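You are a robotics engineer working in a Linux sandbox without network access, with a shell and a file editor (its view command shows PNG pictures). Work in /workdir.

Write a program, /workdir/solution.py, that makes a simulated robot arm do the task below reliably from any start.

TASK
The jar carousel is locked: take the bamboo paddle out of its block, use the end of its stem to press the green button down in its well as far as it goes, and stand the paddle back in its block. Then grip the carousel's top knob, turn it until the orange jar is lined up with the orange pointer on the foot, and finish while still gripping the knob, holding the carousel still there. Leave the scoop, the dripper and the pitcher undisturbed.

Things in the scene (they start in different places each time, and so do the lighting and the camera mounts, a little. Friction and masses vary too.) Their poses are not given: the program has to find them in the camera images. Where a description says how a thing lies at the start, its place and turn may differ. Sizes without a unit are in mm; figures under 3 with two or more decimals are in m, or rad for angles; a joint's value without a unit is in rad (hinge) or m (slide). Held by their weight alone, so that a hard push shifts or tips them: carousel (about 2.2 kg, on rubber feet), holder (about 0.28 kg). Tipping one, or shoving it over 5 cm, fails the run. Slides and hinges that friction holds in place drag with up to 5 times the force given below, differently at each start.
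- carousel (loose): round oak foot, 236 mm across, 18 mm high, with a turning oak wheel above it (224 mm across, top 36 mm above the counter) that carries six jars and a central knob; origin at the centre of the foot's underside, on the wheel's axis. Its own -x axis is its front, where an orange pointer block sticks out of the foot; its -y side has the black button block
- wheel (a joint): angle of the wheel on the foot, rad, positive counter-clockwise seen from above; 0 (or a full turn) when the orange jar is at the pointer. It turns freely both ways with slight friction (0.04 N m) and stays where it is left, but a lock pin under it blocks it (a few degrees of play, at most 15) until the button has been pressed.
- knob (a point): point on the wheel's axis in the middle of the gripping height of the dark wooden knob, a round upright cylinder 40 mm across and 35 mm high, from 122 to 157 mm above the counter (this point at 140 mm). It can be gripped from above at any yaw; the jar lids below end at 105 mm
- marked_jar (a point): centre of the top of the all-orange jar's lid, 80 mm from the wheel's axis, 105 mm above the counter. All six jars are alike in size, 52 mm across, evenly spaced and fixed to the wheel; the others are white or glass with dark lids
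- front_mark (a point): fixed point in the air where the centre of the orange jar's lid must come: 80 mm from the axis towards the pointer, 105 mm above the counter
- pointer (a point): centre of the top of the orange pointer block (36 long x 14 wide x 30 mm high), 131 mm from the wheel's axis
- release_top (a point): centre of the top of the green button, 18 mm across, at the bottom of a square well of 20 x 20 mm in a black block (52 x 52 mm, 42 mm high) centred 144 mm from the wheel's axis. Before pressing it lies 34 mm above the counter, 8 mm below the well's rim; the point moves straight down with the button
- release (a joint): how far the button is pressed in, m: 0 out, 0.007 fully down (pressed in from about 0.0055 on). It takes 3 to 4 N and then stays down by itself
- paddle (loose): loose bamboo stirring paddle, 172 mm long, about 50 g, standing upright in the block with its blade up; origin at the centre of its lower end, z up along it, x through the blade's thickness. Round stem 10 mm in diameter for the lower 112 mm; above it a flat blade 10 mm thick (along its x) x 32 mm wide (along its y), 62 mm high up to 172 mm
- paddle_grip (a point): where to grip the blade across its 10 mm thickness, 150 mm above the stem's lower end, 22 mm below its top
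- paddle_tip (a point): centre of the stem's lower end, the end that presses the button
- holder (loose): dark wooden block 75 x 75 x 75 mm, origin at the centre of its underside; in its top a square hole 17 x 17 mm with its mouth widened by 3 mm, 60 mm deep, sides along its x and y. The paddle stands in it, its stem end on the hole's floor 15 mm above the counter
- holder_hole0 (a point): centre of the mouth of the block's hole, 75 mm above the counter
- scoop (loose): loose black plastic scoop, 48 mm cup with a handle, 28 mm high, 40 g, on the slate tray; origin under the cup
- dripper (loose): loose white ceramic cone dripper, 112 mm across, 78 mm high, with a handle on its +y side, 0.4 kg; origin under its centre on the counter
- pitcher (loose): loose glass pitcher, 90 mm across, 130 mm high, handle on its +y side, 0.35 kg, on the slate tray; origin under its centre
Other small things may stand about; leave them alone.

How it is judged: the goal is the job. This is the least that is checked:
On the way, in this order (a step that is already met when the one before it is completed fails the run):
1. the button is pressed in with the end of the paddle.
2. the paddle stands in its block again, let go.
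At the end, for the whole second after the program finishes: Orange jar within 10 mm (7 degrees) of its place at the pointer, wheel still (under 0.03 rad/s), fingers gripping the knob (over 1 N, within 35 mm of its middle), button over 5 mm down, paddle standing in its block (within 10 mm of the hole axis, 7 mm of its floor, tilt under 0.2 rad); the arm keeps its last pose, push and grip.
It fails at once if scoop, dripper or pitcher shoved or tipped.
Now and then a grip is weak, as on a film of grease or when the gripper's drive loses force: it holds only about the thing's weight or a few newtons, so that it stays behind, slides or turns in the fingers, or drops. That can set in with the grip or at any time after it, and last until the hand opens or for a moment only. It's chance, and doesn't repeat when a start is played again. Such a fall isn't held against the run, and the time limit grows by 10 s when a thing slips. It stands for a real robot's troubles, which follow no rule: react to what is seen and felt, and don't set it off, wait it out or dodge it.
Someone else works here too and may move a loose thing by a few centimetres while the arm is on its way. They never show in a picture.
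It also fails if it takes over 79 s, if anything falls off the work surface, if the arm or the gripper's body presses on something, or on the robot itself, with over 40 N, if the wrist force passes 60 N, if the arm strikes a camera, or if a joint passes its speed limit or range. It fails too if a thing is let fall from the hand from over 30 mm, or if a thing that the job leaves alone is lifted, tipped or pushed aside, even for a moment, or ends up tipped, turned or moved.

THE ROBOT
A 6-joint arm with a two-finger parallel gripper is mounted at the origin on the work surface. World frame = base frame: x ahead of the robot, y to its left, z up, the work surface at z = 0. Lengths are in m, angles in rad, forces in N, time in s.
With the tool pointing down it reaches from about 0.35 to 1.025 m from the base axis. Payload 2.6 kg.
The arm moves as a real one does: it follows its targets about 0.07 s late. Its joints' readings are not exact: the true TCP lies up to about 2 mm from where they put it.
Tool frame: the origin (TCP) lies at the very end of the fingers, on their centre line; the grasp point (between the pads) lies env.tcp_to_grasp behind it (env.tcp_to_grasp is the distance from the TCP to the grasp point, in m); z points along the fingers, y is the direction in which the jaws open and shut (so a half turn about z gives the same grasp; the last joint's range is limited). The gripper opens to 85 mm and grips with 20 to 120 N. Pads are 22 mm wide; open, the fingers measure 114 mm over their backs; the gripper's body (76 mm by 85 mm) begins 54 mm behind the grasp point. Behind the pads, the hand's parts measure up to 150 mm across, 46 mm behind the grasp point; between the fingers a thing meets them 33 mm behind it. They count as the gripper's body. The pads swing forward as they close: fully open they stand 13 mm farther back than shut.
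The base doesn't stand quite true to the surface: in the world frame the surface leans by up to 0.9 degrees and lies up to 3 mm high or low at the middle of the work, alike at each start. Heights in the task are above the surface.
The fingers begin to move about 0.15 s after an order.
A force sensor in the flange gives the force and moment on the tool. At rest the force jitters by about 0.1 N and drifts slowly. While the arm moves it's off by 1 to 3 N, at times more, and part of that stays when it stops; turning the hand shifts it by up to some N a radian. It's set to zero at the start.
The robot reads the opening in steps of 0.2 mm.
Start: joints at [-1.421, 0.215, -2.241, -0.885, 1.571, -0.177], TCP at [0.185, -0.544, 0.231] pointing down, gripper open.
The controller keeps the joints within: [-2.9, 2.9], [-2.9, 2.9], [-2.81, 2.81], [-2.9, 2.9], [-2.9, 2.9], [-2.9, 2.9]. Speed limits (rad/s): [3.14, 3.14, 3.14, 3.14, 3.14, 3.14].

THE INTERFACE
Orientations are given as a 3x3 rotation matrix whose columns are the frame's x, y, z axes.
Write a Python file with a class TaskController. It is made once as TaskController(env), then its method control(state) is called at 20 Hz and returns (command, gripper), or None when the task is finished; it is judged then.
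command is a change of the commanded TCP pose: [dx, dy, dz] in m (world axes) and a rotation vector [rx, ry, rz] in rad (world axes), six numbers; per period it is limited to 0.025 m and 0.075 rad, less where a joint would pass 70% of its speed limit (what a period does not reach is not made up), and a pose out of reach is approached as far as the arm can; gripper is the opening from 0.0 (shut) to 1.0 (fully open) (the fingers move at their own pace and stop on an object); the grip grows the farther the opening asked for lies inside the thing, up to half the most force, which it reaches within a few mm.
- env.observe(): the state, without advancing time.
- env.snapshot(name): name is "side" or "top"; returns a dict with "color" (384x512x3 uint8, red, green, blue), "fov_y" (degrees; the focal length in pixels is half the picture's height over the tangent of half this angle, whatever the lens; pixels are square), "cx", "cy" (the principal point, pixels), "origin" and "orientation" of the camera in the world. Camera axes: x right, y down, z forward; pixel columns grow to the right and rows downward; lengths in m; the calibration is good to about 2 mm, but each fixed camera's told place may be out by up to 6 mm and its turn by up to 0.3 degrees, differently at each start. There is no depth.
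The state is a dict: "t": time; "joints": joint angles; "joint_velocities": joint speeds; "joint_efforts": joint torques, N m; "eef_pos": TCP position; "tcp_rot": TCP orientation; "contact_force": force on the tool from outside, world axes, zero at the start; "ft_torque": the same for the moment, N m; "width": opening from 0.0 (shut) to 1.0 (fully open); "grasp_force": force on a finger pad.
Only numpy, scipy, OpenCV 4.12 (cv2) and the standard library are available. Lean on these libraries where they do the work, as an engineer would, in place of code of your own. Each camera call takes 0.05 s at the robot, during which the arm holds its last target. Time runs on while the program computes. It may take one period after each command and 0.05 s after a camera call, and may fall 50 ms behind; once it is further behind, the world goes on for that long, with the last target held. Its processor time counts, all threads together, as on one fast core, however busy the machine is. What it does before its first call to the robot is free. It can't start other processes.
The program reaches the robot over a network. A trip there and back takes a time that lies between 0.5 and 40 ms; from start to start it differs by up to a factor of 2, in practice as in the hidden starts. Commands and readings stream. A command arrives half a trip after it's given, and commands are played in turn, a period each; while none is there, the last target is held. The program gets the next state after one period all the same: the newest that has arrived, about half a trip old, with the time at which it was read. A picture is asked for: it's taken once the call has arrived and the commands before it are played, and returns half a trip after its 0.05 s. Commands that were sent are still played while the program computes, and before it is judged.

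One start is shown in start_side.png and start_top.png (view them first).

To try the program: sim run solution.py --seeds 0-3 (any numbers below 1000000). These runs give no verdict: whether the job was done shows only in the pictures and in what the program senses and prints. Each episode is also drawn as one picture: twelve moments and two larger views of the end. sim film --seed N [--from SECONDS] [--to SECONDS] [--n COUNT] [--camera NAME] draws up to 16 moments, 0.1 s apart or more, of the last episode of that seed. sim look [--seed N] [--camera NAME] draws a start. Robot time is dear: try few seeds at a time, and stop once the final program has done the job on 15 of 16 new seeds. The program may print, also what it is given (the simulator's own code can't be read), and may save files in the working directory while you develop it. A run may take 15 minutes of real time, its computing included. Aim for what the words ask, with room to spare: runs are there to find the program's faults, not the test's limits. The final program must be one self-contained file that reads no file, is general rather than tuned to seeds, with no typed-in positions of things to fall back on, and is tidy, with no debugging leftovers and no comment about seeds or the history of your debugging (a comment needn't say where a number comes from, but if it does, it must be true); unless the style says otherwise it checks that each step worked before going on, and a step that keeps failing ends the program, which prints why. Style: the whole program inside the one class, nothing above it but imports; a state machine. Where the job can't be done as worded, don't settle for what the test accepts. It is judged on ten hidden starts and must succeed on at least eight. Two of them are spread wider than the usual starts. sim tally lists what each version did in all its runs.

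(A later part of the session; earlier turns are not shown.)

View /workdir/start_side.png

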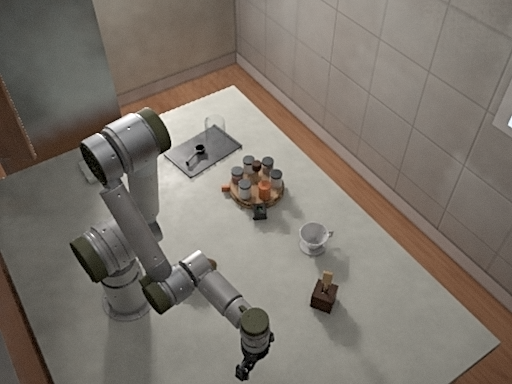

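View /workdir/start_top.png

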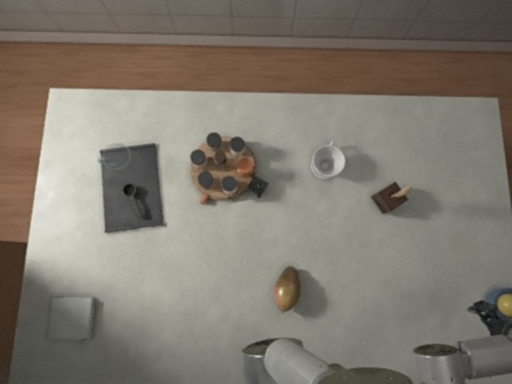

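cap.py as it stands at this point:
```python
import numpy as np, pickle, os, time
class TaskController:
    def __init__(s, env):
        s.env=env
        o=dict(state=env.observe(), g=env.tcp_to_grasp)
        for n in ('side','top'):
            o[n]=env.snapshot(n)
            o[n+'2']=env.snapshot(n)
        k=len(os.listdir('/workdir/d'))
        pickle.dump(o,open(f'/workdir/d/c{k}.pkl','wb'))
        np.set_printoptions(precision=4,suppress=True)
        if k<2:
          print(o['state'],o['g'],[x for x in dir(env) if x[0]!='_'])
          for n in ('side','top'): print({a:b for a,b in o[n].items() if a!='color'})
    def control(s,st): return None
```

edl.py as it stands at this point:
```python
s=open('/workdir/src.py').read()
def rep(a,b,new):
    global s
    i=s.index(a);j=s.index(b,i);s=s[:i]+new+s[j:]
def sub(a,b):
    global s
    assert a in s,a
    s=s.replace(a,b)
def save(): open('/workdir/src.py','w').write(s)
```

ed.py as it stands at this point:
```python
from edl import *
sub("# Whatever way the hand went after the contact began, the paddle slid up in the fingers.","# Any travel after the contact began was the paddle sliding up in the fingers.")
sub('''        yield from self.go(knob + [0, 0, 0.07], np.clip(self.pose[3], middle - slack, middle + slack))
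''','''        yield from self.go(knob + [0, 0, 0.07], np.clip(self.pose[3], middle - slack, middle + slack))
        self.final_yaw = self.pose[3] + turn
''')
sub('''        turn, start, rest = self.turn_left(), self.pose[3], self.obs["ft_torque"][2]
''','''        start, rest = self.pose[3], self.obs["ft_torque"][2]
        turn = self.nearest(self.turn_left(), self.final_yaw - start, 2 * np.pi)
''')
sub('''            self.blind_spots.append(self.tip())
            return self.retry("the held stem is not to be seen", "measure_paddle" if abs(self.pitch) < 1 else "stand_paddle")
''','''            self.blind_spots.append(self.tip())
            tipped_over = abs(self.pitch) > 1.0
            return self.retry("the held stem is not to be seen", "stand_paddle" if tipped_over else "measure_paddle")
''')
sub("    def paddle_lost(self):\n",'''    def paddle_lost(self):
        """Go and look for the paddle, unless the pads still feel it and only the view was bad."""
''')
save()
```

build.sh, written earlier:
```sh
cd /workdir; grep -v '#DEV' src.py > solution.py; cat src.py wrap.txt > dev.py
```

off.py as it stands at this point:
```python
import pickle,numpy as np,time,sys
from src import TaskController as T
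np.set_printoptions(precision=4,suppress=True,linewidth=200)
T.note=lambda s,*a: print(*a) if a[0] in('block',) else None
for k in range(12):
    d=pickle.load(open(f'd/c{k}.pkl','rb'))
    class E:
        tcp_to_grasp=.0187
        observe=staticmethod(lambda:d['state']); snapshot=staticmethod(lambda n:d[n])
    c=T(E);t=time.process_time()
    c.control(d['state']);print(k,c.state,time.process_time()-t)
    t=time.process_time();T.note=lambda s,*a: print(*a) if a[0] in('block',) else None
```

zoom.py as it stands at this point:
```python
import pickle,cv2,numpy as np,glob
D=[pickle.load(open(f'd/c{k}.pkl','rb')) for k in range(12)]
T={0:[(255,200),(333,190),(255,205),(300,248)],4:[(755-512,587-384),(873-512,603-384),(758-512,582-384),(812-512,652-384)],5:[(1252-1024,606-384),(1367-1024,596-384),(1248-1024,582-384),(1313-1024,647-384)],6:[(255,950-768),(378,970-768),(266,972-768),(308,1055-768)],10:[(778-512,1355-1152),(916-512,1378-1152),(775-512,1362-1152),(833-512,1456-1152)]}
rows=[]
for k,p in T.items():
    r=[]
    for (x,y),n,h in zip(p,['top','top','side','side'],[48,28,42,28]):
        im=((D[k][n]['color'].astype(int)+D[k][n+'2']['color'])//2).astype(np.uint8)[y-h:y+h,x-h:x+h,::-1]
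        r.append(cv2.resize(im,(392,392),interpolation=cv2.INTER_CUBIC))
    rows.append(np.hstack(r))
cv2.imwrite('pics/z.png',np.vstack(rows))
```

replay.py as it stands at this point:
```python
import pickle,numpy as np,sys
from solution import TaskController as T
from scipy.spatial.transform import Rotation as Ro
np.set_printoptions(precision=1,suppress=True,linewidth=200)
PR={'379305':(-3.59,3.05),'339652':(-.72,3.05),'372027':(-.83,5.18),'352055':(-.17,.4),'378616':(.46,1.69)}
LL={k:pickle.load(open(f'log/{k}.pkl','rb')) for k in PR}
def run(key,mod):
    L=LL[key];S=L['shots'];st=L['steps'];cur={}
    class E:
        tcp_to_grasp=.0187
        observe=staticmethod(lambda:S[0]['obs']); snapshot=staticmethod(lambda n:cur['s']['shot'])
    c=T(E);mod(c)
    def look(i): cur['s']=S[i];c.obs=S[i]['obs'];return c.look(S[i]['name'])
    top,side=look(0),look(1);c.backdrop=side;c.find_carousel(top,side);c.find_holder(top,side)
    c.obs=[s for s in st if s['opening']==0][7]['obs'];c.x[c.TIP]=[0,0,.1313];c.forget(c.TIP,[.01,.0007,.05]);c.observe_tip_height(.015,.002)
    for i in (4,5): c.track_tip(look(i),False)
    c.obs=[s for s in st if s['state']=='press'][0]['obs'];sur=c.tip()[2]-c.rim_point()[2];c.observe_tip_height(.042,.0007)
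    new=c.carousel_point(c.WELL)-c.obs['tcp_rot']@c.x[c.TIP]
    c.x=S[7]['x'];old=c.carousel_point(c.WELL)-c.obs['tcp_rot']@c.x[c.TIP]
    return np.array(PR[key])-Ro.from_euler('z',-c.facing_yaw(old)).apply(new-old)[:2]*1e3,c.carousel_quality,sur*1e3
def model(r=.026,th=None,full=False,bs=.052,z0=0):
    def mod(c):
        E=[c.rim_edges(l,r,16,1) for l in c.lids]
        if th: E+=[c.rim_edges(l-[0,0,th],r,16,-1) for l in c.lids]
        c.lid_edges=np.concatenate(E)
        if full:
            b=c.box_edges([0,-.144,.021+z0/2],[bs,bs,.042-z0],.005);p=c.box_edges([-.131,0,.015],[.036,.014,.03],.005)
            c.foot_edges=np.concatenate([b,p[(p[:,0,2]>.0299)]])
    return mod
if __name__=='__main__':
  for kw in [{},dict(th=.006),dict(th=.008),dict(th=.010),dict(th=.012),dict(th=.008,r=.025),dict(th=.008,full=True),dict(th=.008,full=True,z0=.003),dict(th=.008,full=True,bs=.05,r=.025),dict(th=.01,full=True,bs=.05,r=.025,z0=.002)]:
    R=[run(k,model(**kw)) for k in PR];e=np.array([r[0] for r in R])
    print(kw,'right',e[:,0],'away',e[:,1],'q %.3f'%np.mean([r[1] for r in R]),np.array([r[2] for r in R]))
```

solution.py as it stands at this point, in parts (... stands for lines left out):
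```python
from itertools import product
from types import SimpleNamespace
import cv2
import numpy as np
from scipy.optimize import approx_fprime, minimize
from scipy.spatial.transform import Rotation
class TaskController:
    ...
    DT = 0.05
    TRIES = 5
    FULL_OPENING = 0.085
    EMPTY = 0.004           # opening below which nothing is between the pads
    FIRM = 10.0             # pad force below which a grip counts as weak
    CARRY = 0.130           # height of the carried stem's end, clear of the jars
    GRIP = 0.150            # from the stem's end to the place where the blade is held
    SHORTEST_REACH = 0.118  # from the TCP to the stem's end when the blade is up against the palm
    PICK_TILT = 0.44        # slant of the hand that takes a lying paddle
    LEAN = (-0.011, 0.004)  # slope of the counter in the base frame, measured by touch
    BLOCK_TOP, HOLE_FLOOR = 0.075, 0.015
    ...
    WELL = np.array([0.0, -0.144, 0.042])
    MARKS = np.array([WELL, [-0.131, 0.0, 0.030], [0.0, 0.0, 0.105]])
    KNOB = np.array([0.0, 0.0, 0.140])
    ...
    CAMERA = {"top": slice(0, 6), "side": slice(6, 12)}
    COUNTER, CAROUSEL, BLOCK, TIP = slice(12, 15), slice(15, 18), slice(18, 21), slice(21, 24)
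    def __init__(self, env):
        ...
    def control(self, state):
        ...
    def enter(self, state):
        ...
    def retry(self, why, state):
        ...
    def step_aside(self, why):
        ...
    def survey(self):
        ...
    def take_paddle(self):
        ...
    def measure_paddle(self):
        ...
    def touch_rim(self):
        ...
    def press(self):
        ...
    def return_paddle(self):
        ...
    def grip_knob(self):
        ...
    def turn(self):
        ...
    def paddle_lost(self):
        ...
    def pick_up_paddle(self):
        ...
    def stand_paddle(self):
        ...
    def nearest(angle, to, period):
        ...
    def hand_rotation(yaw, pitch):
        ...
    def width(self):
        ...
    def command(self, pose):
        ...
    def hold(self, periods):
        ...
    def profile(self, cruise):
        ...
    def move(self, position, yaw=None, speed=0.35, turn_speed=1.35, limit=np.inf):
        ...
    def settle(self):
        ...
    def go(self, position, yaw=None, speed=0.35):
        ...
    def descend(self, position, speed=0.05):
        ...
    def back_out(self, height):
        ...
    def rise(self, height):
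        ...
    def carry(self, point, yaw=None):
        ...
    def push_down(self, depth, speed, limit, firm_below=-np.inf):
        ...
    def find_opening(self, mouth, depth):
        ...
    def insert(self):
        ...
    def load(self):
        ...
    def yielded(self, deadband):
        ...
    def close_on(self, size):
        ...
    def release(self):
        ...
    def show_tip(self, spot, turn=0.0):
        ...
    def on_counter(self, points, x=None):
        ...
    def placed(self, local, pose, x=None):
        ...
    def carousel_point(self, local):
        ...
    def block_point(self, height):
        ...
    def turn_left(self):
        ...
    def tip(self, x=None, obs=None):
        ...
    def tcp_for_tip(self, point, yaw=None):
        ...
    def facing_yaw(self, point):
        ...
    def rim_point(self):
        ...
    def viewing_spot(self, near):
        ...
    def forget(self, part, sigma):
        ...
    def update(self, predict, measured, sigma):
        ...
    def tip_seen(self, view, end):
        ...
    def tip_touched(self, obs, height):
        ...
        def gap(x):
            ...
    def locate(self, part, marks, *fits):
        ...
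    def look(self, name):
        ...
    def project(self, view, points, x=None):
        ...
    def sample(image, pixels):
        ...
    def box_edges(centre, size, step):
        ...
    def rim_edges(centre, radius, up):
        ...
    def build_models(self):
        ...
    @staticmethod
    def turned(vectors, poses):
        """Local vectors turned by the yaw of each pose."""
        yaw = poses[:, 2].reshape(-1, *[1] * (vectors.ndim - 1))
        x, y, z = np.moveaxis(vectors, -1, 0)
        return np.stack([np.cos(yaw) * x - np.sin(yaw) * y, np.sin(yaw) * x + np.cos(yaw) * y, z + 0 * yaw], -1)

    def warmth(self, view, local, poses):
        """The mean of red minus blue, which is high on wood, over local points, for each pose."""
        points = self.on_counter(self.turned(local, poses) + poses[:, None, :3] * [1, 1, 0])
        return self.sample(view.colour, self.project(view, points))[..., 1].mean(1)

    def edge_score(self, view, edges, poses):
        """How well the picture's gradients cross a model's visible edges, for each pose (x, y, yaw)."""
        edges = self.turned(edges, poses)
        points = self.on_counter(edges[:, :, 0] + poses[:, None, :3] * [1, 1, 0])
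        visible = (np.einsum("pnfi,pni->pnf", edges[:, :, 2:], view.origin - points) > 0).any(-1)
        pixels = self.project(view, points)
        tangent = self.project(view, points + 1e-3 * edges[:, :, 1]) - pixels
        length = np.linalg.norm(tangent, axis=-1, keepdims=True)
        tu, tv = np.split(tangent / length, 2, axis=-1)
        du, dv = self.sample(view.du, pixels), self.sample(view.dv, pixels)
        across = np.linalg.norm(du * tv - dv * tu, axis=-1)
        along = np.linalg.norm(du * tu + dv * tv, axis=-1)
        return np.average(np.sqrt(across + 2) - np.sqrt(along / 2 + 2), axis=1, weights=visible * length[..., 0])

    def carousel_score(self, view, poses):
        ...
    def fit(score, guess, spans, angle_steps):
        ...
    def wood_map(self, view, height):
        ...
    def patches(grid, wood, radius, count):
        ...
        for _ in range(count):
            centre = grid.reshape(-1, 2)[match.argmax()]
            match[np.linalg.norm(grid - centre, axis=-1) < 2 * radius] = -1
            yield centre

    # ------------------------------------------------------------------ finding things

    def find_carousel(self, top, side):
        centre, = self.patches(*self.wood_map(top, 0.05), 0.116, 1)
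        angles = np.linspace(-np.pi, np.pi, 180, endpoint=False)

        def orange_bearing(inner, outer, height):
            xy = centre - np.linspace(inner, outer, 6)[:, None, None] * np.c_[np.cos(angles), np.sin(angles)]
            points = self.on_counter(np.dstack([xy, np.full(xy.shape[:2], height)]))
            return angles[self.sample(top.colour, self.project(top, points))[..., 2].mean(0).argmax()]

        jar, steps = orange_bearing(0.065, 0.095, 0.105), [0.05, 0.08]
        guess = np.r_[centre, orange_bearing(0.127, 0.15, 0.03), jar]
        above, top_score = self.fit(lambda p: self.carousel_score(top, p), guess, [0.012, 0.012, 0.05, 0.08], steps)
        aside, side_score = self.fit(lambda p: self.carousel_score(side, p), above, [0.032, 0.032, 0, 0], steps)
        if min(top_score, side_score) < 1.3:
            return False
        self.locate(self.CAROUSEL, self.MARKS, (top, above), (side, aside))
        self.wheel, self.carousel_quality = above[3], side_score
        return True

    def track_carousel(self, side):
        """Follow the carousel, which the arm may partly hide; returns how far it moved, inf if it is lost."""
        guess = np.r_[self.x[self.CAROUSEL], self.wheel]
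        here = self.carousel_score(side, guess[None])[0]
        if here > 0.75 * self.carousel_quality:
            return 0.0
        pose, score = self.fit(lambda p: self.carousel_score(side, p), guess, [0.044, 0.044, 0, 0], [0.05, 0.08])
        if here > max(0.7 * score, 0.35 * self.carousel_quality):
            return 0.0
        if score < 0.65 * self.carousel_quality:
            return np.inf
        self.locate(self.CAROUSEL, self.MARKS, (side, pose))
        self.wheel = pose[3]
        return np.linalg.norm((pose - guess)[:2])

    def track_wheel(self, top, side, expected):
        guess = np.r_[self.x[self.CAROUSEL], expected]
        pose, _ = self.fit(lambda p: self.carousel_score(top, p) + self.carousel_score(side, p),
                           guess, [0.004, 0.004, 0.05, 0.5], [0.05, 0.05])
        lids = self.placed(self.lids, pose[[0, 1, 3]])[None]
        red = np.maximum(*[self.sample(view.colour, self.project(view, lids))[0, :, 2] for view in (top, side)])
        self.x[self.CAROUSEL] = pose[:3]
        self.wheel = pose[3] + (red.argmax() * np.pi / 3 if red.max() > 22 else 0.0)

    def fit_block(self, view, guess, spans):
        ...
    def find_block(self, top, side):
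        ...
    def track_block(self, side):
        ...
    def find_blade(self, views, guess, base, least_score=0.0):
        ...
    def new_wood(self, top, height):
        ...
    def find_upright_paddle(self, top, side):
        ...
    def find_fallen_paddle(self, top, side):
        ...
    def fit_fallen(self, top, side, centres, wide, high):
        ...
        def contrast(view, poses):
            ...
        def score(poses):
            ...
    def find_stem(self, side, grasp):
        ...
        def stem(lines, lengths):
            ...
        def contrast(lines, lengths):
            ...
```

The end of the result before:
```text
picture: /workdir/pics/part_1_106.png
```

```bash
cd /workdir; sed -i "/Base\|'2'\]=/d" cap.py; sim run cap.py --seeds 106 >/dev/null; sim run cap.py --seeds 200-229 | tail -1; cat > ed.py <<'E'
from edl import *
rep("    def find_carousel","    def track_carousel",'''    def redness(self, view, local, poses):
        """The same for red minus green, which is high on orange, without the mean."""
        points = self.on_counter(self.turned(local, poses) + poses[:, None, :3] * [1, 1, 0])
        return self.sample(view.colour, self.project(view, points))[..., 2]

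    def find_carousel(self, top, side):
        """Fit the ring of lids, then try the foot at every yaw about its centre, in both pictures."""
        centre, = self.patches(*self.wood_map(top, 0.05), 0.116, 1)
        above, _ = self.fit(lambda p: self.edge_score(top, self.lid_edges, p), np.r_[centre, 0], [0.02, 0.02, 0.5], [0.08])
        aside, _ = self.fit(lambda p: self.edge_score(side, self.lid_edges, p), above, [0.032, 0.032, 0], [0.08])
        wheel = above[2] + self.redness(top, self.lids, above[None]).argmax() * np.pi / 3
        yaws, pointer = np.linspace(-np.pi, np.pi, 360), np.linspace([-0.125, 0, 0.03], [-0.143, 0, 0.03], 4)
        edges, orange = [], []
        for view, lids in ((top, above), (side, aside)):
            poses = np.c_[np.tile(lids[:2], (len(yaws), 1)), yaws]
            edges.append(self.edge_score(view, self.foot_edges, poses))
            orange.append(self.redness(view, pointer, poses).mean(1))
        total = np.sum(edges, axis=0) + 0.02 * np.sum(orange, axis=0) #DEV
        yaw = yaws[np.argmax(np.sum(edges, axis=0) + 0.02 * np.sum(orange, axis=0))]
        (above, top_score), (aside, side_score) = [
            self.fit(lambda p: self.carousel_score(view, p), np.r_[lids[:2], yaw, wheel], np.zeros(4), [0.05, 0.08])
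            for view, lids in ((top, above), (side, aside))]
        self.note('carousel', above, aside - above, top_score, side_score, total.max(), total[np.abs(yaws - yaw) > .25].max(), self.edge_score(top, self.foot_edges, above[None])[0]) #DEV
        if min(top_score, side_score, self.edge_score(top, self.foot_edges, above[None])[0]) < 1.3:
            return False
        self.locate(self.CAROUSEL, self.MARKS, (top, above), (side, aside))
        self.wheel, self.carousel_quality = above[3], side_score
        return True

''')
import edl
s=edl.s;i=s.index("    def redness");j=s.index("    def find_carousel");edl.s=s[:i]+s[j:]
rep("    def warmth","    def edge_score",'''    def colours(self, view, local, poses):
        """The colours at local points, for each pose (x, y, yaw)."""
        points = self.on_counter(self.turned(local, poses) + poses[:, None, :3] * [1, 1, 0])
        return self.sample(view.colour, self.project(view, points))

    def warmth(self, view, local, poses):
        """The mean over the points of red minus blue, which is high on wood."""
        return self.colours(view, local, poses)[..., 1].mean(1)

    def redness(self, view, local, poses):
        """Red minus green at each point, which is high on orange."""
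        return self.colours(view, local, poses)[..., 2]

''')
sub('''        lids = self.placed(self.lids, pose[[0, 1, 3]])[None]
        red = np.maximum(*[self.sample(view.colour, self.project(view, lids))[0, :, 2] for view in (top, side)])
''','''        red = np.maximum(*[self.redness(view, self.lids, pose[None, [0, 1, 3]])[0] for view in (top, side)])
''')
save()
E
python ed.py; cat > off.py <<'E'
import pickle,numpy as np,time,sys,glob,cv2
from src import TaskController as T
np.set_printoptions(precision=3,suppress=True,linewidth=220)
ims=[]
for k in range(len(glob.glob('d/*.pkl'))):
    d=pickle.load(open(f'd/c{k}.pkl','rb'));N={}
    T.note=lambda s,*a: N.__setitem__(a[0],a[1:])
    class E:
        tcp_to_grasp=.0187
        observe=staticmethod(lambda:d['state']); snapshot=staticmethod(lambda n:d[n])
    c=T(E);t=time.process_time()
    c.control(d['state']);t=time.process_time()-t
    print(k,c.state[:4],'%.1fs'%t,N['carousel'][0],N['carousel'][1],np.array(N['carousel'][2:]).round(1),'B',c.x[18:21],np.sort(N['block'])[:1:-1].round(1),'P',N['blade'][0],round(N['blade'][1],1),N['blade'][2])
    if k>=12:
        v=c.look('top');im=cv2.resize(d['top']['color'][...,::-1],None,fx=1.25,fy=1.25,interpolation=cv2.INTER_CUBIC)
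        for P,col in((c.carousel_point(c.WELL),(0,255,0)),(c.placed(c.lids[0],[*c.x[15:17],c.wheel]),(255,0,0)),(c.placed([0,0,.187],c.blade),(0,0,255))):
            cv2.circle(im,tuple((c.project(v,P)*1.25).round().astype(int)),2,col,-1)
        ims.append(im[140:340,200:560])
while len(ims)%4: ims.append(ims[0]*0)
cv2.imwrite('pics/z.png',np.vstack([np.hstack(ims[i:i+4]) for i in range(0,len(ims),4)]))
E
OMP_NUM_THREADS=1 python off.py
```

View /workdir/pics/z.png

```text
30 run
0 take 1.0s [0.559 0.075 0.477 1.846] [ 0.004 -0.015  0.008 -0.01 ] [2.3 2.9 5.9 1.8 2.1] B [ 0.585 -0.208  0.485] [5.  2.5] P [-0.   -0.   -0.17] 7.4 [31, 30]
1 take 0.7s [ 0.616  0.059 -0.156  1.736] [0.006 0.007 0.006 0.004] [2.5 2.8 5.5 2.  1.8] B [ 0.644 -0.273 -0.218] [5.4 2.6] P [ 0.001  0.002 -0.114] 6.5 [34, 36]
2 take 0.6s [0.569 0.127 0.115 1.095] [-0.001 -0.005  0.014 -0.002] [2.6 2.6 5.6 2.1 1.9] B [ 0.629 -0.35   0.33 ] [5.2 2.6] P [-0.    0.   -0.04] 7.4 [29, 31]
3 take 0.7s [0.549 0.151 0.171 2.437] [-0.012 -0.002  0.007  0.001] [2.4 2.9 5.3 2.  1.7] B [ 0.624 -0.256 -0.072] [6.3 2. ] P [ 0.002 -0.     0.312] 7.8 [35, 41]
4 take 0.7s [ 0.562  0.125 -0.252  1.657] [-0.005 -0.003  0.007 -0.005] [2.2 2.3 5.  1.6 1.9] B [ 0.533 -0.297  0.642] [5.4 2.4] P [ 0.001  0.001 -0.088] 7.5 [28, 27]
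5 take 0.7s [ 0.502  0.155 -0.247  2.333] [ 0.01   0.004 -0.021 -0.005] [2.4 3.  5.9 1.9 2. ] B [ 0.535 -0.245  0.586] [6.5 1.8] P [-0.001 -0.002 -0.328] 7.9 [30, 46]
6 take 0.7s [ 0.634  0.066 -0.528  0.373] [0.003 0.011 0.014 0.022] [2.4 2.7 4.8 1.6 1.7] B [ 0.501 -0.357 -0.705] [6.8 2.3] P [ 0.001 -0.    -0.022] 6.7 [30, 25]
7 take 0.7s [0.633 0.152 0.026 1.373] [-0.005  0.005  0.003  0.   ] [2.5 2.6 5.2 1.9 1.9] B [ 0.448 -0.249  0.057] [6.6 2.4] P [-0.     0.001 -0.233] 7.4 [35, 29]
8 take 0.8s [0.578 0.169 0.37  2.319] [-0.005 -0.008  0.02  -0.003] [2.6 2.7 5.3 1.8 2. ] B [ 0.542 -0.345 -0.364] [6. 2.] P [-0.001 -0.001 -0.009] 6.7 [36, 29]
9 take 0.7s [0.605 0.079 0.006 1.558] [-0.014  0.008  0.005 -0.02 ] [2.5 2.3 4.7 1.7 1.9] B [ 0.49 -0.21 -0.25] [5.9 2.5] P [ 0.002  0.001 -0.378] 6.6 [34, 25]
10 take 0.7s [ 0.57   0.04  -0.789  0.275] [ 0.008  0.007  0.003 -0.003] [2.5 2.1 4.9 1.7 2. ] B [ 0.502 -0.435  0.024] [4.7 2.4] P [ 0.001 -0.001  0.157] 6.6 [27, 25]
11 take 0.6s [ 0.65   0.119 -0.29   1.44 ] [-0.008  0.011  0.002  0.001] [2.3 2.2 4.7 1.4 1.8] B [ 0.434 -0.333 -0.535] [5.4 1.9] P [0.002 0.001 0.088] 6.4 [36, 26]
12 take 0.7s [ 0.631 -0.052  0.12   2.667] [0.001 0.    0.014 0.013] [2.2 2.7 4.3 1.8 1.4] B [ 0.452 -0.18   0.304] [5.5 2.6] P [0.    0.001 0.34 ] 7.7 [32, 33]
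13 take 1.0s [ 0.612  0.128 -0.15   2.262] [ 0.011  0.013 -0.012 -0.045] [2.1 2.7 4.6 1.9 1.6] B [ 0.585 -0.327 -0.139] [5.5 2.4] P [ 0.001  0.001 -0.194] 6.4 [32, 30]
14 take 0.8s [ 0.629  0.016 -0.026  2.009] [ 0.008  0.006 -0.002  0.002] [2.5 2.4 5.  2.  1.8] B [ 0.551 -0.312  0.293] [5.9 2.4] P [ 0.001  0.001 -0.31 ] 7.1 [34, 29]
15 take 0.6s [ 0.591  0.088 -0.147  1.204] [ 0.002  0.015 -0.001  0.   ] [2.4 2.7 5.9 1.8 2. ] B [ 0.466 -0.151 -0.079] [6.7 2.1] P [0.002 0.001 0.055] 8.3 [38, 33]
16 take 0.7s [ 0.67   0.181 -0.405  0.969] [ 0.009 -0.007 -0.015 -0.012] [2.5 2.6 5.7 2.  2. ] B [ 0.584 -0.212  0.216] [5.7 2.3] P [ 0.002 -0.     0.211] 8.4 [30, 31]
17 take 0.7s [0.577 0.124 0.157 0.98 ] [-0.01   0.004 -0.001 -0.007] [2.5 3.  5.6 2.2 1.8] B [ 0.485 -0.208  0.741] [6.8 2.7] P [ 0.     0.    -0.262] 9.5 [35, 35]
18 take 0.7s [0.579 0.192 0.004 2.268] [-0.002  0.004  0.011  0.005] [2.4 2.3 5.5 2.  2.1] B [ 0.577 -0.141  0.648] [6.5 2.6] P [0.    0.    0.126] 9.5 [34, 39]
19 take 0.7s [ 0.555  0.087 -0.485  1.068] [ 0.004  0.003  0.009 -0.009] [2.4 2.7 5.6 2.  1.8] B [ 0.596 -0.227  0.189] [4.9 2.6] P [0.002 0.001 0.045] 7.7 [31, 30]
20 take 0.7s [0.564 0.018 0.109 2.52 ] [ 0.004 -0.001  0.     0.005] [2.  2.4 5.  1.4 1.6] B [ 0.395 -0.239 -0.196] [5.6 2.4] P [0.001 0.001 0.325] 7.9 [31, 33]
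21 take 0.7s [0.619 0.148 0.154 2.636] [ 0.012  0.004  0.014 -0.004] [2.4 2.7 5.6 2.  2. ] B [ 0.676 -0.19   0.021] [5.5 2.6] P [-0.     0.001 -0.466] 6.8 [33, 36]
22 take 0.7s [ 0.633  0.141 -0.142  0.683] [-0.001  0.019 -0.01   0.005] [2.3 2.3 4.9 1.6 1.7] B [ 0.488 -0.384  0.131] [6.  2.2] P [0.001 0.    0.301] 7.3 [29, 27]
23 take 0.6s [0.534 0.106 0.419 1.816] [ 0.     0.01   0.001 -0.01 ] [2.3 2.6 5.  1.8 1.8] B [ 0.693 -0.164  0.132] [5.1 2.5] P [ 0.001 -0.001  0.105] 8.3 [30, 30]
24 take 0.7s [0.56  0.164 0.25  1.701] [0.004 0.007 0.008 0.   ] [2.1 2.6 4.9 1.9 1.8] B [ 0.648 -0.147  0.671] [5.4 2.2] P [0.001 0.    0.202] 7.6 [26, 29]
25 take 0.7s [ 0.624  0.16  -0.368  1.144] [ 0.    -0.012 -0.01  -0.025] [1.9 2.6 4.5 1.8 1.6] B [ 0.583 -0.222  0.041] [4.6 2.3] P [-0.     0.002 -0.217] 6.7 [30, 25]
26 take 0.7s [0.603 0.103 0.488 1.61 ] [-0.001 -0.001 -0.002 -0.026] [2.2 2.5 4.7 1.8 1.7] B [ 0.508 -0.295 -0.46 ] [5.7 2.2] P [0.    0.    0.078] 6.8 [32, 27]
27 take 0.8s [0.634 0.008 0.3   1.949] [0.01  0.018 0.015 0.011] [2.3 2.4 4.7 2.  1.7] B [ 0.475 -0.118 -0.262] [4.8 2.2] P [0.001 0.002 0.34 ] 7.4 [33, 34]
28 take 0.7s [0.575 0.043 0.175 1.923] [ 0.008  0.014  0.005 -0.024] [2.4 2.  4.7 1.6 1.9] B [ 0.429 -0.353  0.42 ] [4.4 2.4] P [ 0.001  0.    -0.217] 6.7 [27, 26]
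29 take 0.7s [0.579 0.159 0.392 1.816] [-0.008 -0.005  0.    -0.009] [2.2 2.6 5.3 1.8 1.8] B [ 0.613 -0.318  0.593] [5.2 2.6] P [-0.001  0.001  0.164] 6.2 [21, 30]
30 take 0.7s [0.573 0.127 0.428 2.439] [-0.002 -0.012 -0.008 -0.036] [2.3 2.3 4.7 1.8 1.8] B [ 0.63  -0.162 -0.397] [5.8 2.8] P [0.001 0.003 0.069] 7.0 [34, 27]
31 take 0.7s [ 0.682  0.046 -0.178  0.916] [-0.005  0.008  0.004  0.002] [2.7 3.1 6.  2.  2.2] B [ 0.608 -0.376  0.32 ] [7.  2.3] P [ 0.     0.002 -0.077] 8.1 [33, 39]
32 take 0.8s [0.597 0.012 0.108 1.321] [ 0.004 -0.008  0.012 -0.006] [1.8 2.6 5.1 2.  1.8] B [ 0.665 -0.256  0.303] [5.5 2.2] P [ 0.    -0.    -0.023] 7.6 [30, 32]
33 take 0.7s [0.609 0.067 0.326 1.73 ] [-0.006 -0.009  0.004 -0.001] [2.2 2.6 5.3 1.8 1.7] B [ 0.568 -0.363 -0.003] [5.3 2.3] P [-0.    -0.001  0.285] 7.1 [23, 32]
34 take 0.6s [0.539 0.158 0.025 1.408] [ 0.007 -0.004  0.006  0.006] [2.  2.1 4.5 1.9 1.7] B [ 0.579 -0.409 -0.669] [5.8 2.1] P [-0.001 -0.002 -0.218] 6.4 [26, 24]
35 take 0.6s [0.628 0.084 0.228 2.295] [ 0.001  0.001  0.01  -0.007] [2.4 2.4 5.4 1.8 2. ] B [ 0.399 -0.196  0.109] [5.1 2.6] P [ 0.002 -0.     0.359] 8.2 [35, 25]
36 take 0.6s [ 0.618  0.131 -0.018  2.397] [-0.004 -0.009 -0.     0.005] [2.  2.7 4.6 1.9 1.5] B [ 0.606 -0.167  0.332] [6.  2.1] P [ 0.     0.001 -0.048] 7.9 [31, 36]
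37 take 0.6s [ 0.607  0.131 -0.102  2.13 ] [ 0.005  0.01  -0.005 -0.016] [2.2 2.3 4.5 1.7 1.4] B [ 0.499 -0.396 -0.698] [5.4 2.4] P [ 0.001  0.001 -0.155] 6.1 [31, 24]
38 take 0.7s [ 0.552  0.135 -0.175  1.816] [0.007 0.002 0.017 0.031] [2.2 2.6 5.  1.6 1.9] B [ 0.538 -0.273  0.142] [5.7 2.9] P [ 0.001  0.001 -0.22 ] 7.2 [31, 26]
39 take 0.7s [0.541 0.162 0.327 2.233] [-0.012  0.007  0.002  0.001] [2.  2.5 5.  2.1 1.5] B [ 0.606 -0.254  0.361] [5.5 3. ] P [0.001 0.002 0.199] 7.7 [29, 34]
40 take 0.6s [ 0.634 -0.018 -0.172  2.166] [-0.004 -0.011  0.009  0.007] [2.2 2.4 5.  1.7 1.6] B [ 0.406 -0.298  0.776] [4.9 2.1] P [-0.     0.     1.525] 6.0 [28, 24]
41 take 0.7s [ 0.545 -0.048 -0.761  1.384] [-0.002 -0.009  0.006  0.004] [2.3 2.6 5.2 1.4 1.9] B [ 0.48  -0.393 -0.752] [4.9 2.1] P [ 0.001 -0.    -0.011] 5.7 [34, 19]
42 take 0.7s [ 0.634  0.021 -0.009  1.91 ] [-0.001 -0.006 -0.     0.   ] [2.2 2.5 5.2 2.  1.7] B [ 0.597 -0.24  -0.045] [4.5 2.5] P [0.001 0.001 0.141] 7.0 [33, 33]
```

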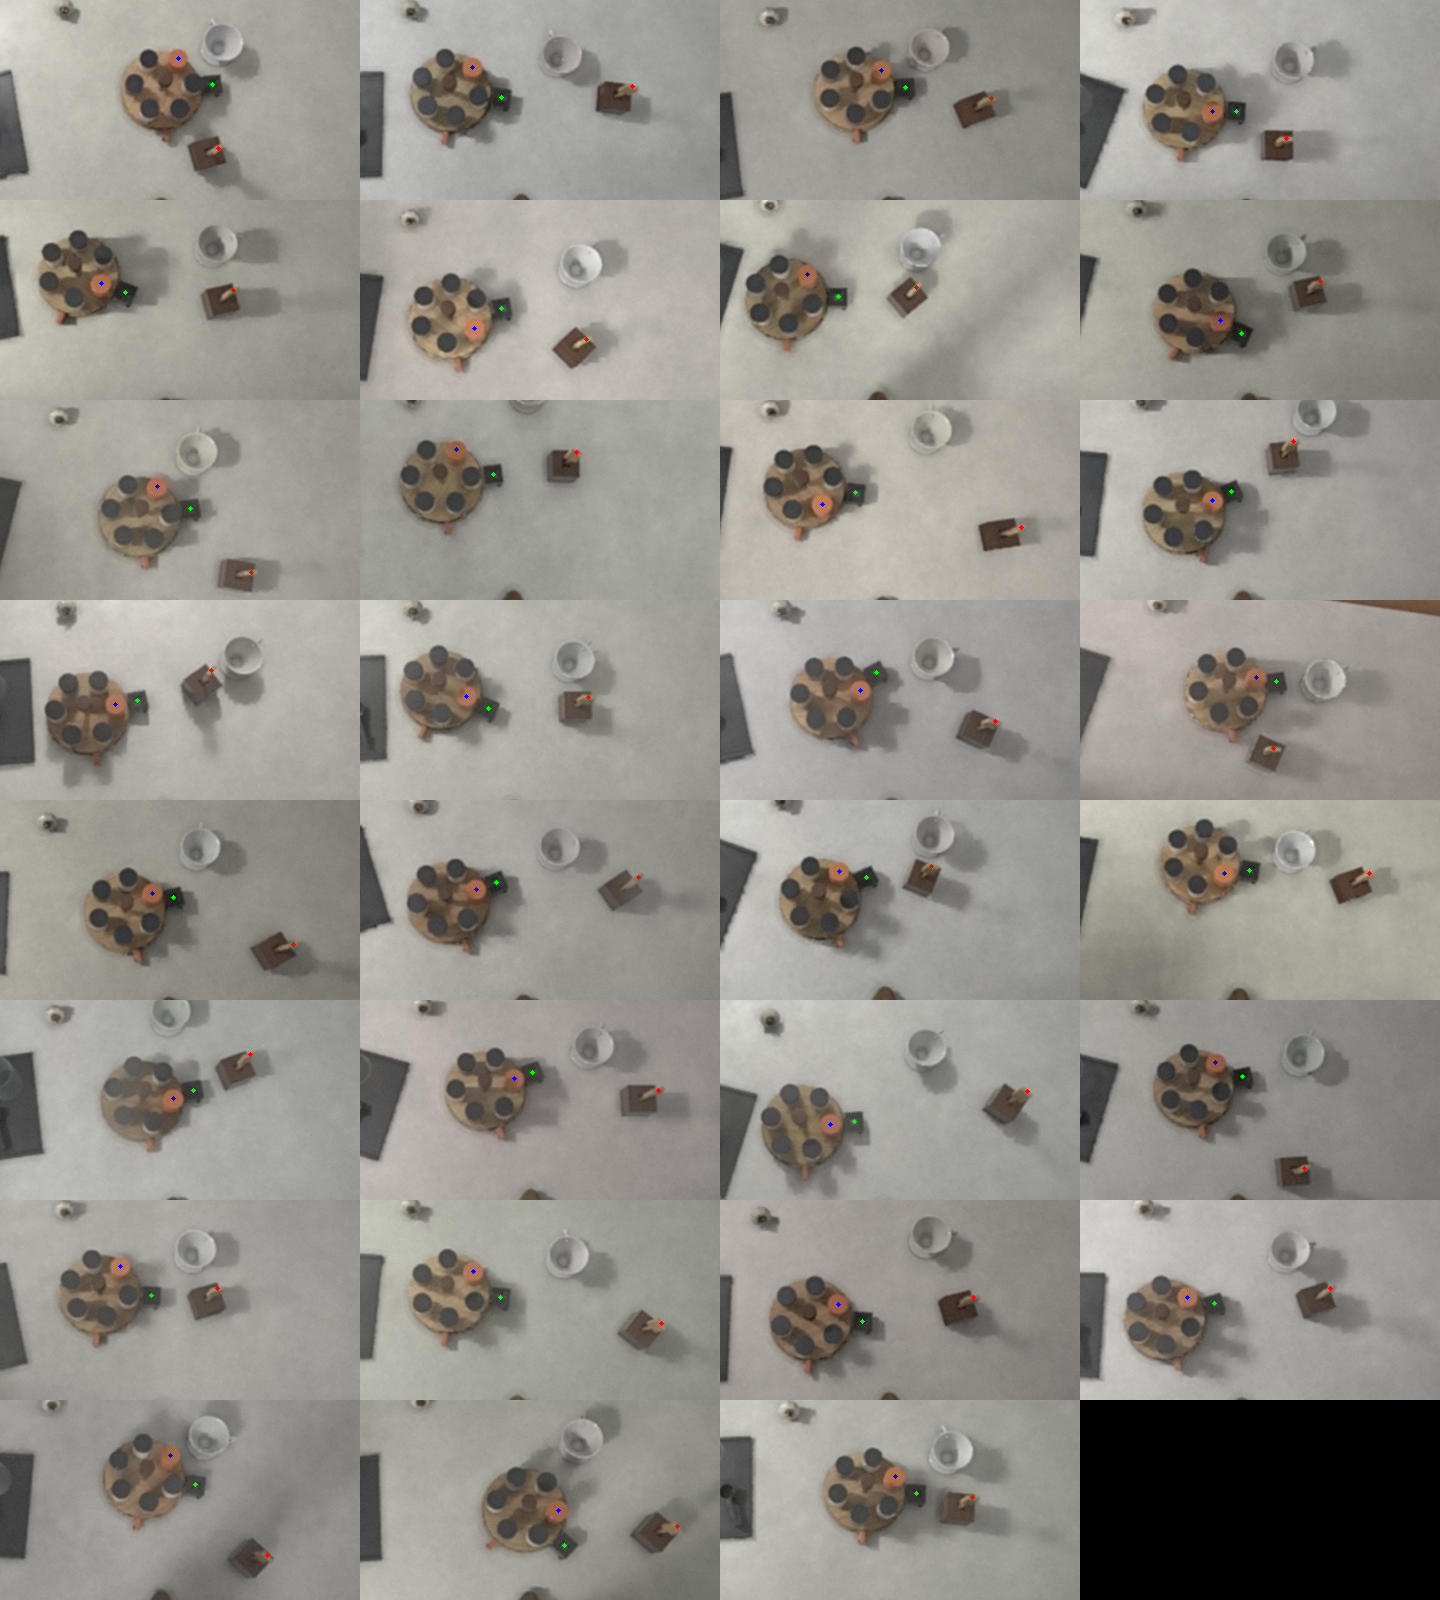

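```bash
cd /workdir; cat > ed.py <<'E'
from edl import *
rep("        edges, orange = [], []","        (above, top_score), (aside",'''        match = np.zeros(len(yaws))
        for view, lids in ((top, above), (side, aside)):
            poses = np.c_[np.tile(lids[:2], (len(yaws), 1)), yaws]
            match += self.edge_score(view, self.foot_edges, poses) + 0.02 * self.redness(view, pointer, poses).mean(1)
        yaw = yaws[match.argmax()]
''')
sub("total.max(), total[np.abs(yaws - yaw) > .25].max(), self.edge_score(top, self.foot_edges, above[None])[0])","match.max())")
sub("if min(top_score, side_score, self.edge_score(top, self.foot_edges, above[None])[0]) < 1.3:","if match.max() < 3.0 or min(top_score, side_score) < 1.2:")
save()
E
python ed.py; bash build.sh
python - <<'E'
s=open('/workdir/replay.py').read()
s=s[:s.index('def model')].replace('c.find_holder','c.find_block').replace(";c.forget(c.TIP,[.01,.0007,.05]);c.observe_tip_height(.015,.002)",";c.forget(c.TIP,[.01,.0007,.003])").replace("for i in (4,5): c.track_tip(look(i),False)","for i in (4,5):\n        v=look(i);c.tip_seen(v,c.find_stem(v,c.obs['eef_pos']-.0187*c.obs['tcp_rot'][:,2])[0])").replace("c.observe_tip_height(.042,.0007)","c.tip_touched(c.obs,.042)")
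exec(s+"for k in PR: print(k,run(k,lambda c:0)[0])")
E
sim run solution.py --seeds 300-307 | grep -v drawn
```

```text
379305 [-1.1  0.9]
339652 [-0.6  1.2]
372027 [-0.7  3.1]
352055 [-0.1 -1.6]
378616 [ 0.9 -0.5]
seed 300: ran (57.99 s, 0.66 s of it while the program computed)
  peaks (forces smoothed over 0.04 s; joint_speed as a share of its limit): {'wrist_N': 16.66, 'joint_speed': 0.54}; upsets: ['carousel was moved 15 mm at 18.4 s']
  printed:
    26.8 s: the stem did not go into the well; next: measure_paddle.
    39.6 s: the button is down, 14.9 mm under the rim.
    56.7 s: done; the jar is 0.3 degrees from the pointer and the knob is held with 60 N.
seed 301: ran (45.49 s, 0.64 s of it while the program computed)
  peaks (forces smoothed over 0.04 s; joint_speed as a share of its limit): {'wrist_N': 16.22, 'joint_speed': 0.42}; upsets: ['carousel was moved 23 mm at 14.0 s']
  printed:
    14.4 s: the carousel has moved; next: touch_rim.
    26.6 s: the button is down, 14.8 mm under the rim.
    44.2 s: done; the jar is 0.0 degrees from the pointer and the knob is held with 61 N.
seed 302: ran (45.06 s, 0.97 s of it while the program computed)
  peaks (forces smoothed over 0.04 s; joint_speed as a share of its limit): {'wrist_N': 12.36, 'joint_speed': 0.47}; upsets: ['carousel was moved 35 mm at 15.1 s']
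  printed:
    15.7 s: the carousel has moved; next: touch_rim.
    27.5 s: the button is down, 14.8 mm under the rim.
    43.8 s: done; the jar is 1.0 degrees from the pointer and the knob is held with 61 N.
seed 303: ran (41.77 s, 0.51 s of it while the program computed)
  peaks (forces smoothed over 0.04 s; joint_speed as a share of its limit): {'wrist_N': 13.18, 'joint_speed': 0.6}
  printed:
    22.8 s: the button is down, 14.8 mm under the rim.
    40.5 s: done; the jar is 0.7 degrees from the pointer and the knob is held with 61 N.
seed 304: ran (40.39 s, 0.71 s of it while the program computed)
  peaks (forces smoothed over 0.04 s; joint_speed as a share of its limit): {'wrist_N': 13.29, 'joint_speed': 0.57}
  printed:
    22.6 s: the button is down, 14.9 mm under the rim.
    39.1 s: done; the jar is 0.5 degrees from the pointer and the knob is held with 60 N.
seed 305: ran (39.39 s, 0.42 s of it while the program computed)
  peaks (forces smoothed over 0.04 s; joint_speed as a share of its limit): {'wrist_N': 12.0, 'joint_speed': 0.45}; upsets: ['carousel was moved 32 mm at 11.5 s']
  printed:
    22.1 s: the button is down, 14.8 mm under the rim.
    38.1 s: done; the jar is 0.2 degrees from the pointer and the knob is held with 60 N.
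seed 306: ran (41.84 s, 0.59 s of it while the program computed)
  peaks (forces smoothed over 0.04 s; joint_speed as a share of its limit): {'wrist_N': 13.42, 'joint_speed': 0.45}; upsets: ['carousel was moved 31 mm at 12.0 s']
  printed:
    22.5 s: the button is down, 14.9 mm under the rim.
    40.5 s: done; the jar is 0.1 degrees from the pointer and the knob is held with 61 N.
seed 307: ran (40.14 s, 0.8 s of it while the program computed)
  peaks (forces smoothed over 0.04 s; joint_speed as a share of its limit): {'wrist_N': 12.79, 'joint_speed': 0.42}
  printed:
    22.5 s: the button is down, 14.9 mm under the rim.
    38.8 s: done; the jar is 0.2 degrees from the pointer and the knob is held with 60 N.
8 run
```

```bash
cd /workdir; sim run solution.py --seeds 308-315 | grep -v drawn; python - <<'E'
import cv2,numpy as np,glob
ims=[]
for k in range(300,316):
    im=cv2.imread(glob.glob(f'/workdir/pics/film_*_{k}.png')[0])[830:1040,790:1050]
    im=cv2.resize(im,None,fx=1.55,fy=1.55,interpolation=cv2.INTER_CUBIC);cv2.putText(im,str(k),(5,20),0,.6,(0,0,255),2);ims.append(im)
cv2.imwrite('/workdir/pics/z.png',np.vstack([np.hstack(ims[i:i+4]) for i in range(0,16,4)]))
E
sim tally
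```

View /workdir/pics/z.png

```text
seed 308: ran (42.13 s, 0.42 s of it while the program computed)
  peaks (forces smoothed over 0.04 s; joint_speed as a share of its limit): {'wrist_N': 12.83, 'joint_speed': 0.54}; upsets: ['carousel was moved 21 mm at 13.2 s']
  printed:
    13.4 s: the carousel has moved; next: touch_rim.
    24.6 s: the button is down, 14.9 mm under the rim.
    40.8 s: done; the jar is 0.1 degrees from the pointer and the knob is held with 60 N.
seed 309: ran (48.42 s, 0.84 s of it while the program computed)
  peaks (forces smoothed over 0.04 s; joint_speed as a share of its limit): {'wrist_N': 12.67, 'joint_speed': 0.49}
  printed:
    17.6 s: the stem did not meet the well's rim where it should; next: measure_paddle.
    30.2 s: the button is down, 14.8 mm under the rim.
    47.1 s: done; the jar is 0.5 degrees from the pointer and the knob is held with 60 N.
seed 310: ran (41.01 s, 0.52 s of it while the program computed)
  peaks (forces smoothed over 0.04 s; joint_speed as a share of its limit): {'wrist_N': 15.62, 'joint_speed': 0.5}
  printed:
    23.1 s: the button is down, 14.9 mm under the rim.
    39.7 s: done; the jar is 0.6 degrees from the pointer and the knob is held with 60 N.
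seed 311: ran (41.13 s, 0.64 s of it while the program computed)
  peaks (forces smoothed over 0.04 s; joint_speed as a share of its limit): {'wrist_N': 15.07, 'joint_speed': 0.51}
  printed:
    22.1 s: the button is down, 14.9 mm under the rim.
    39.8 s: done; the jar is 0.6 degrees from the pointer and the knob is held with 61 N.
seed 312: ran (41.93 s, 0.77 s of it while the program computed)
  peaks (forces smoothed over 0.04 s; joint_speed as a share of its limit): {'wrist_N': 13.21, 'joint_speed': 0.48}; upsets: ['carousel was moved 31 mm at 32.9 s']
  printed:
    23.4 s: the button is down, 22.5 mm under the rim.
    40.6 s: done; the jar is 0.5 degrees from the pointer and the knob is held with 60 N.
seed 313: ran (42.89 s, 1.08 s of it while the program computed)
  peaks (forces smoothed over 0.04 s; joint_speed as a share of its limit): {'wrist_N': 12.02, 'joint_speed': 0.42}; upsets: ['carousel was moved 16 mm at 12.5 s']
  printed:
    24.4 s: the button is down, 22.6 mm under the rim.
    41.6 s: done; the jar is 0.8 degrees from the pointer and the knob is held with 59 N.
seed 314: ran (48.2 s, 0.69 s of it while the program computed)
  peaks (forces smoothed over 0.04 s; joint_speed as a share of its limit): {'wrist_N': 11.51, 'joint_speed': 0.42}; upsets: ['carousel was moved 18 mm at 16.1 s']
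  printed:
    18.5 s: the carousel has moved; next: touch_rim.
    30.1 s: the button is down, 14.9 mm under the rim.
    46.9 s: done; the jar is 0.7 degrees from the pointer and the knob is held with 60 N.
seed 315: ran (43.03 s, 0.92 s of it while the program computed)
  peaks (forces smoothed over 0.04 s; joint_speed as a share of its limit): {'wrist_N': 13.45, 'joint_speed': 0.5}
  printed:
    23.8 s: the button is down, 14.9 mm under the rim.
    41.7 s: done; the jar is 0.4 degrees from the pointer and the knob is held with 60 N.
8 run
version 1, cap.py: 12 runs, on seeds 0-11; peak wrist force 0 N, highest fall 0 mm, largest shift of a thing to be left alone 0 mm
version 2, dev.py: 1 runs, on seeds 0; peak wrist force 27 N, highest fall 0 mm, largest shift of a thing to be left alone 0 mm
version 3, dev.py: 6 runs, on seeds 1-6; peak wrist force 30 N, highest fall 0 mm, largest shift of a thing to be left alone 0 mm
version 4, dev.py: 5 runs, on seeds 6-10; peak wrist force 21 N, highest fall 0 mm, largest shift of a thing to be left alone 0 mm
version 5, dev.py: 6 runs, on seeds 11-16; peak wrist force 32 N, highest fall 0 mm, largest shift of a thing to be left alone 0 mm
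version 6, dev.py: 1 runs, on seeds 17; peak wrist force 2 N, highest fall 89 mm, largest shift of a thing to be left alone 0 mm
version 7, dev.py: 1 runs, on seeds 17; peak wrist force 32 N, highest fall 89 mm, largest shift of a thing to be left alone 0 mm
version 8, dev.py: 8 runs, on seeds 17-24; peak wrist force 16 N, highest fall 89 mm, largest shift of a thing to be left alone 0 mm
version 9, dev.py: 2 runs, on seeds 25-26; peak wrist force 15 N, highest fall 112 mm, largest shift of a thing to be left alone 0 mm
version 10, solution.py: 8 runs, on seeds 100-107; peak wrist force 17 N, highest fall 0 mm, largest shift of a thing to be left alone 0 mm
version 11, cap.py: 31 runs, on seeds 106,200-229; peak wrist force 0 N, highest fall 0 mm, largest shift of a thing to be left alone 0 mm
version 12, solution.py as it stands: 16 runs, on seeds 300-315; peak wrist force 17 N, highest fall 0 mm, largest shift of a thing to be left alone 0 mm
```

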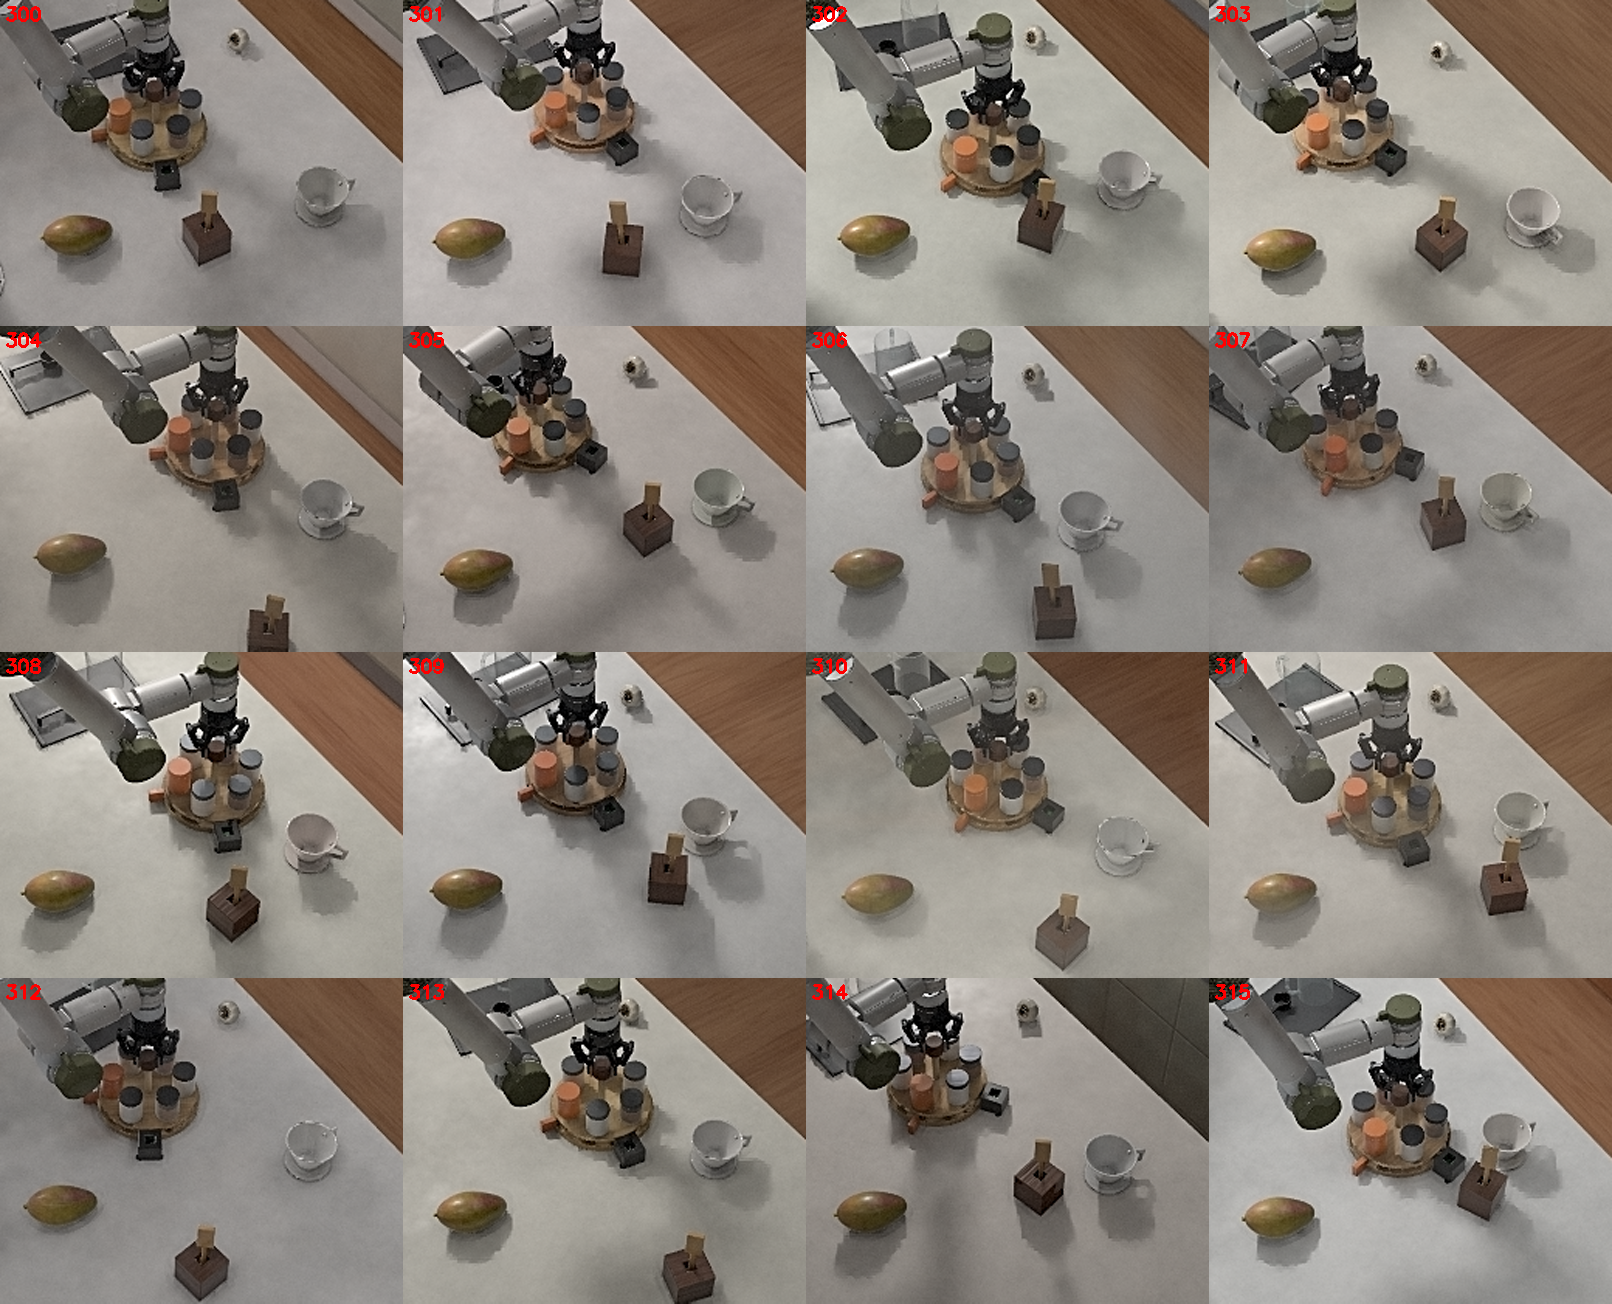

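```bash
cd /workdir; grep -nE "DEV|note\(|seed|open\(|pickle" solution.py; python -c "
import ast;print([type(n).__name__ for n in ast.parse(open('solution.py').read()).body])"; sim tally solution.py | tail -1
```

```text
['ImportFrom', 'ImportFrom', 'Import', 'Import', 'ImportFrom', 'ImportFrom', 'ClassDef']
version 12, solution.py as it stands: 16 runs, on seeds 300-315; peak wrist force 17 N, highest fall 0 mm, largest shift of a thing to be left alone 0 mm
```

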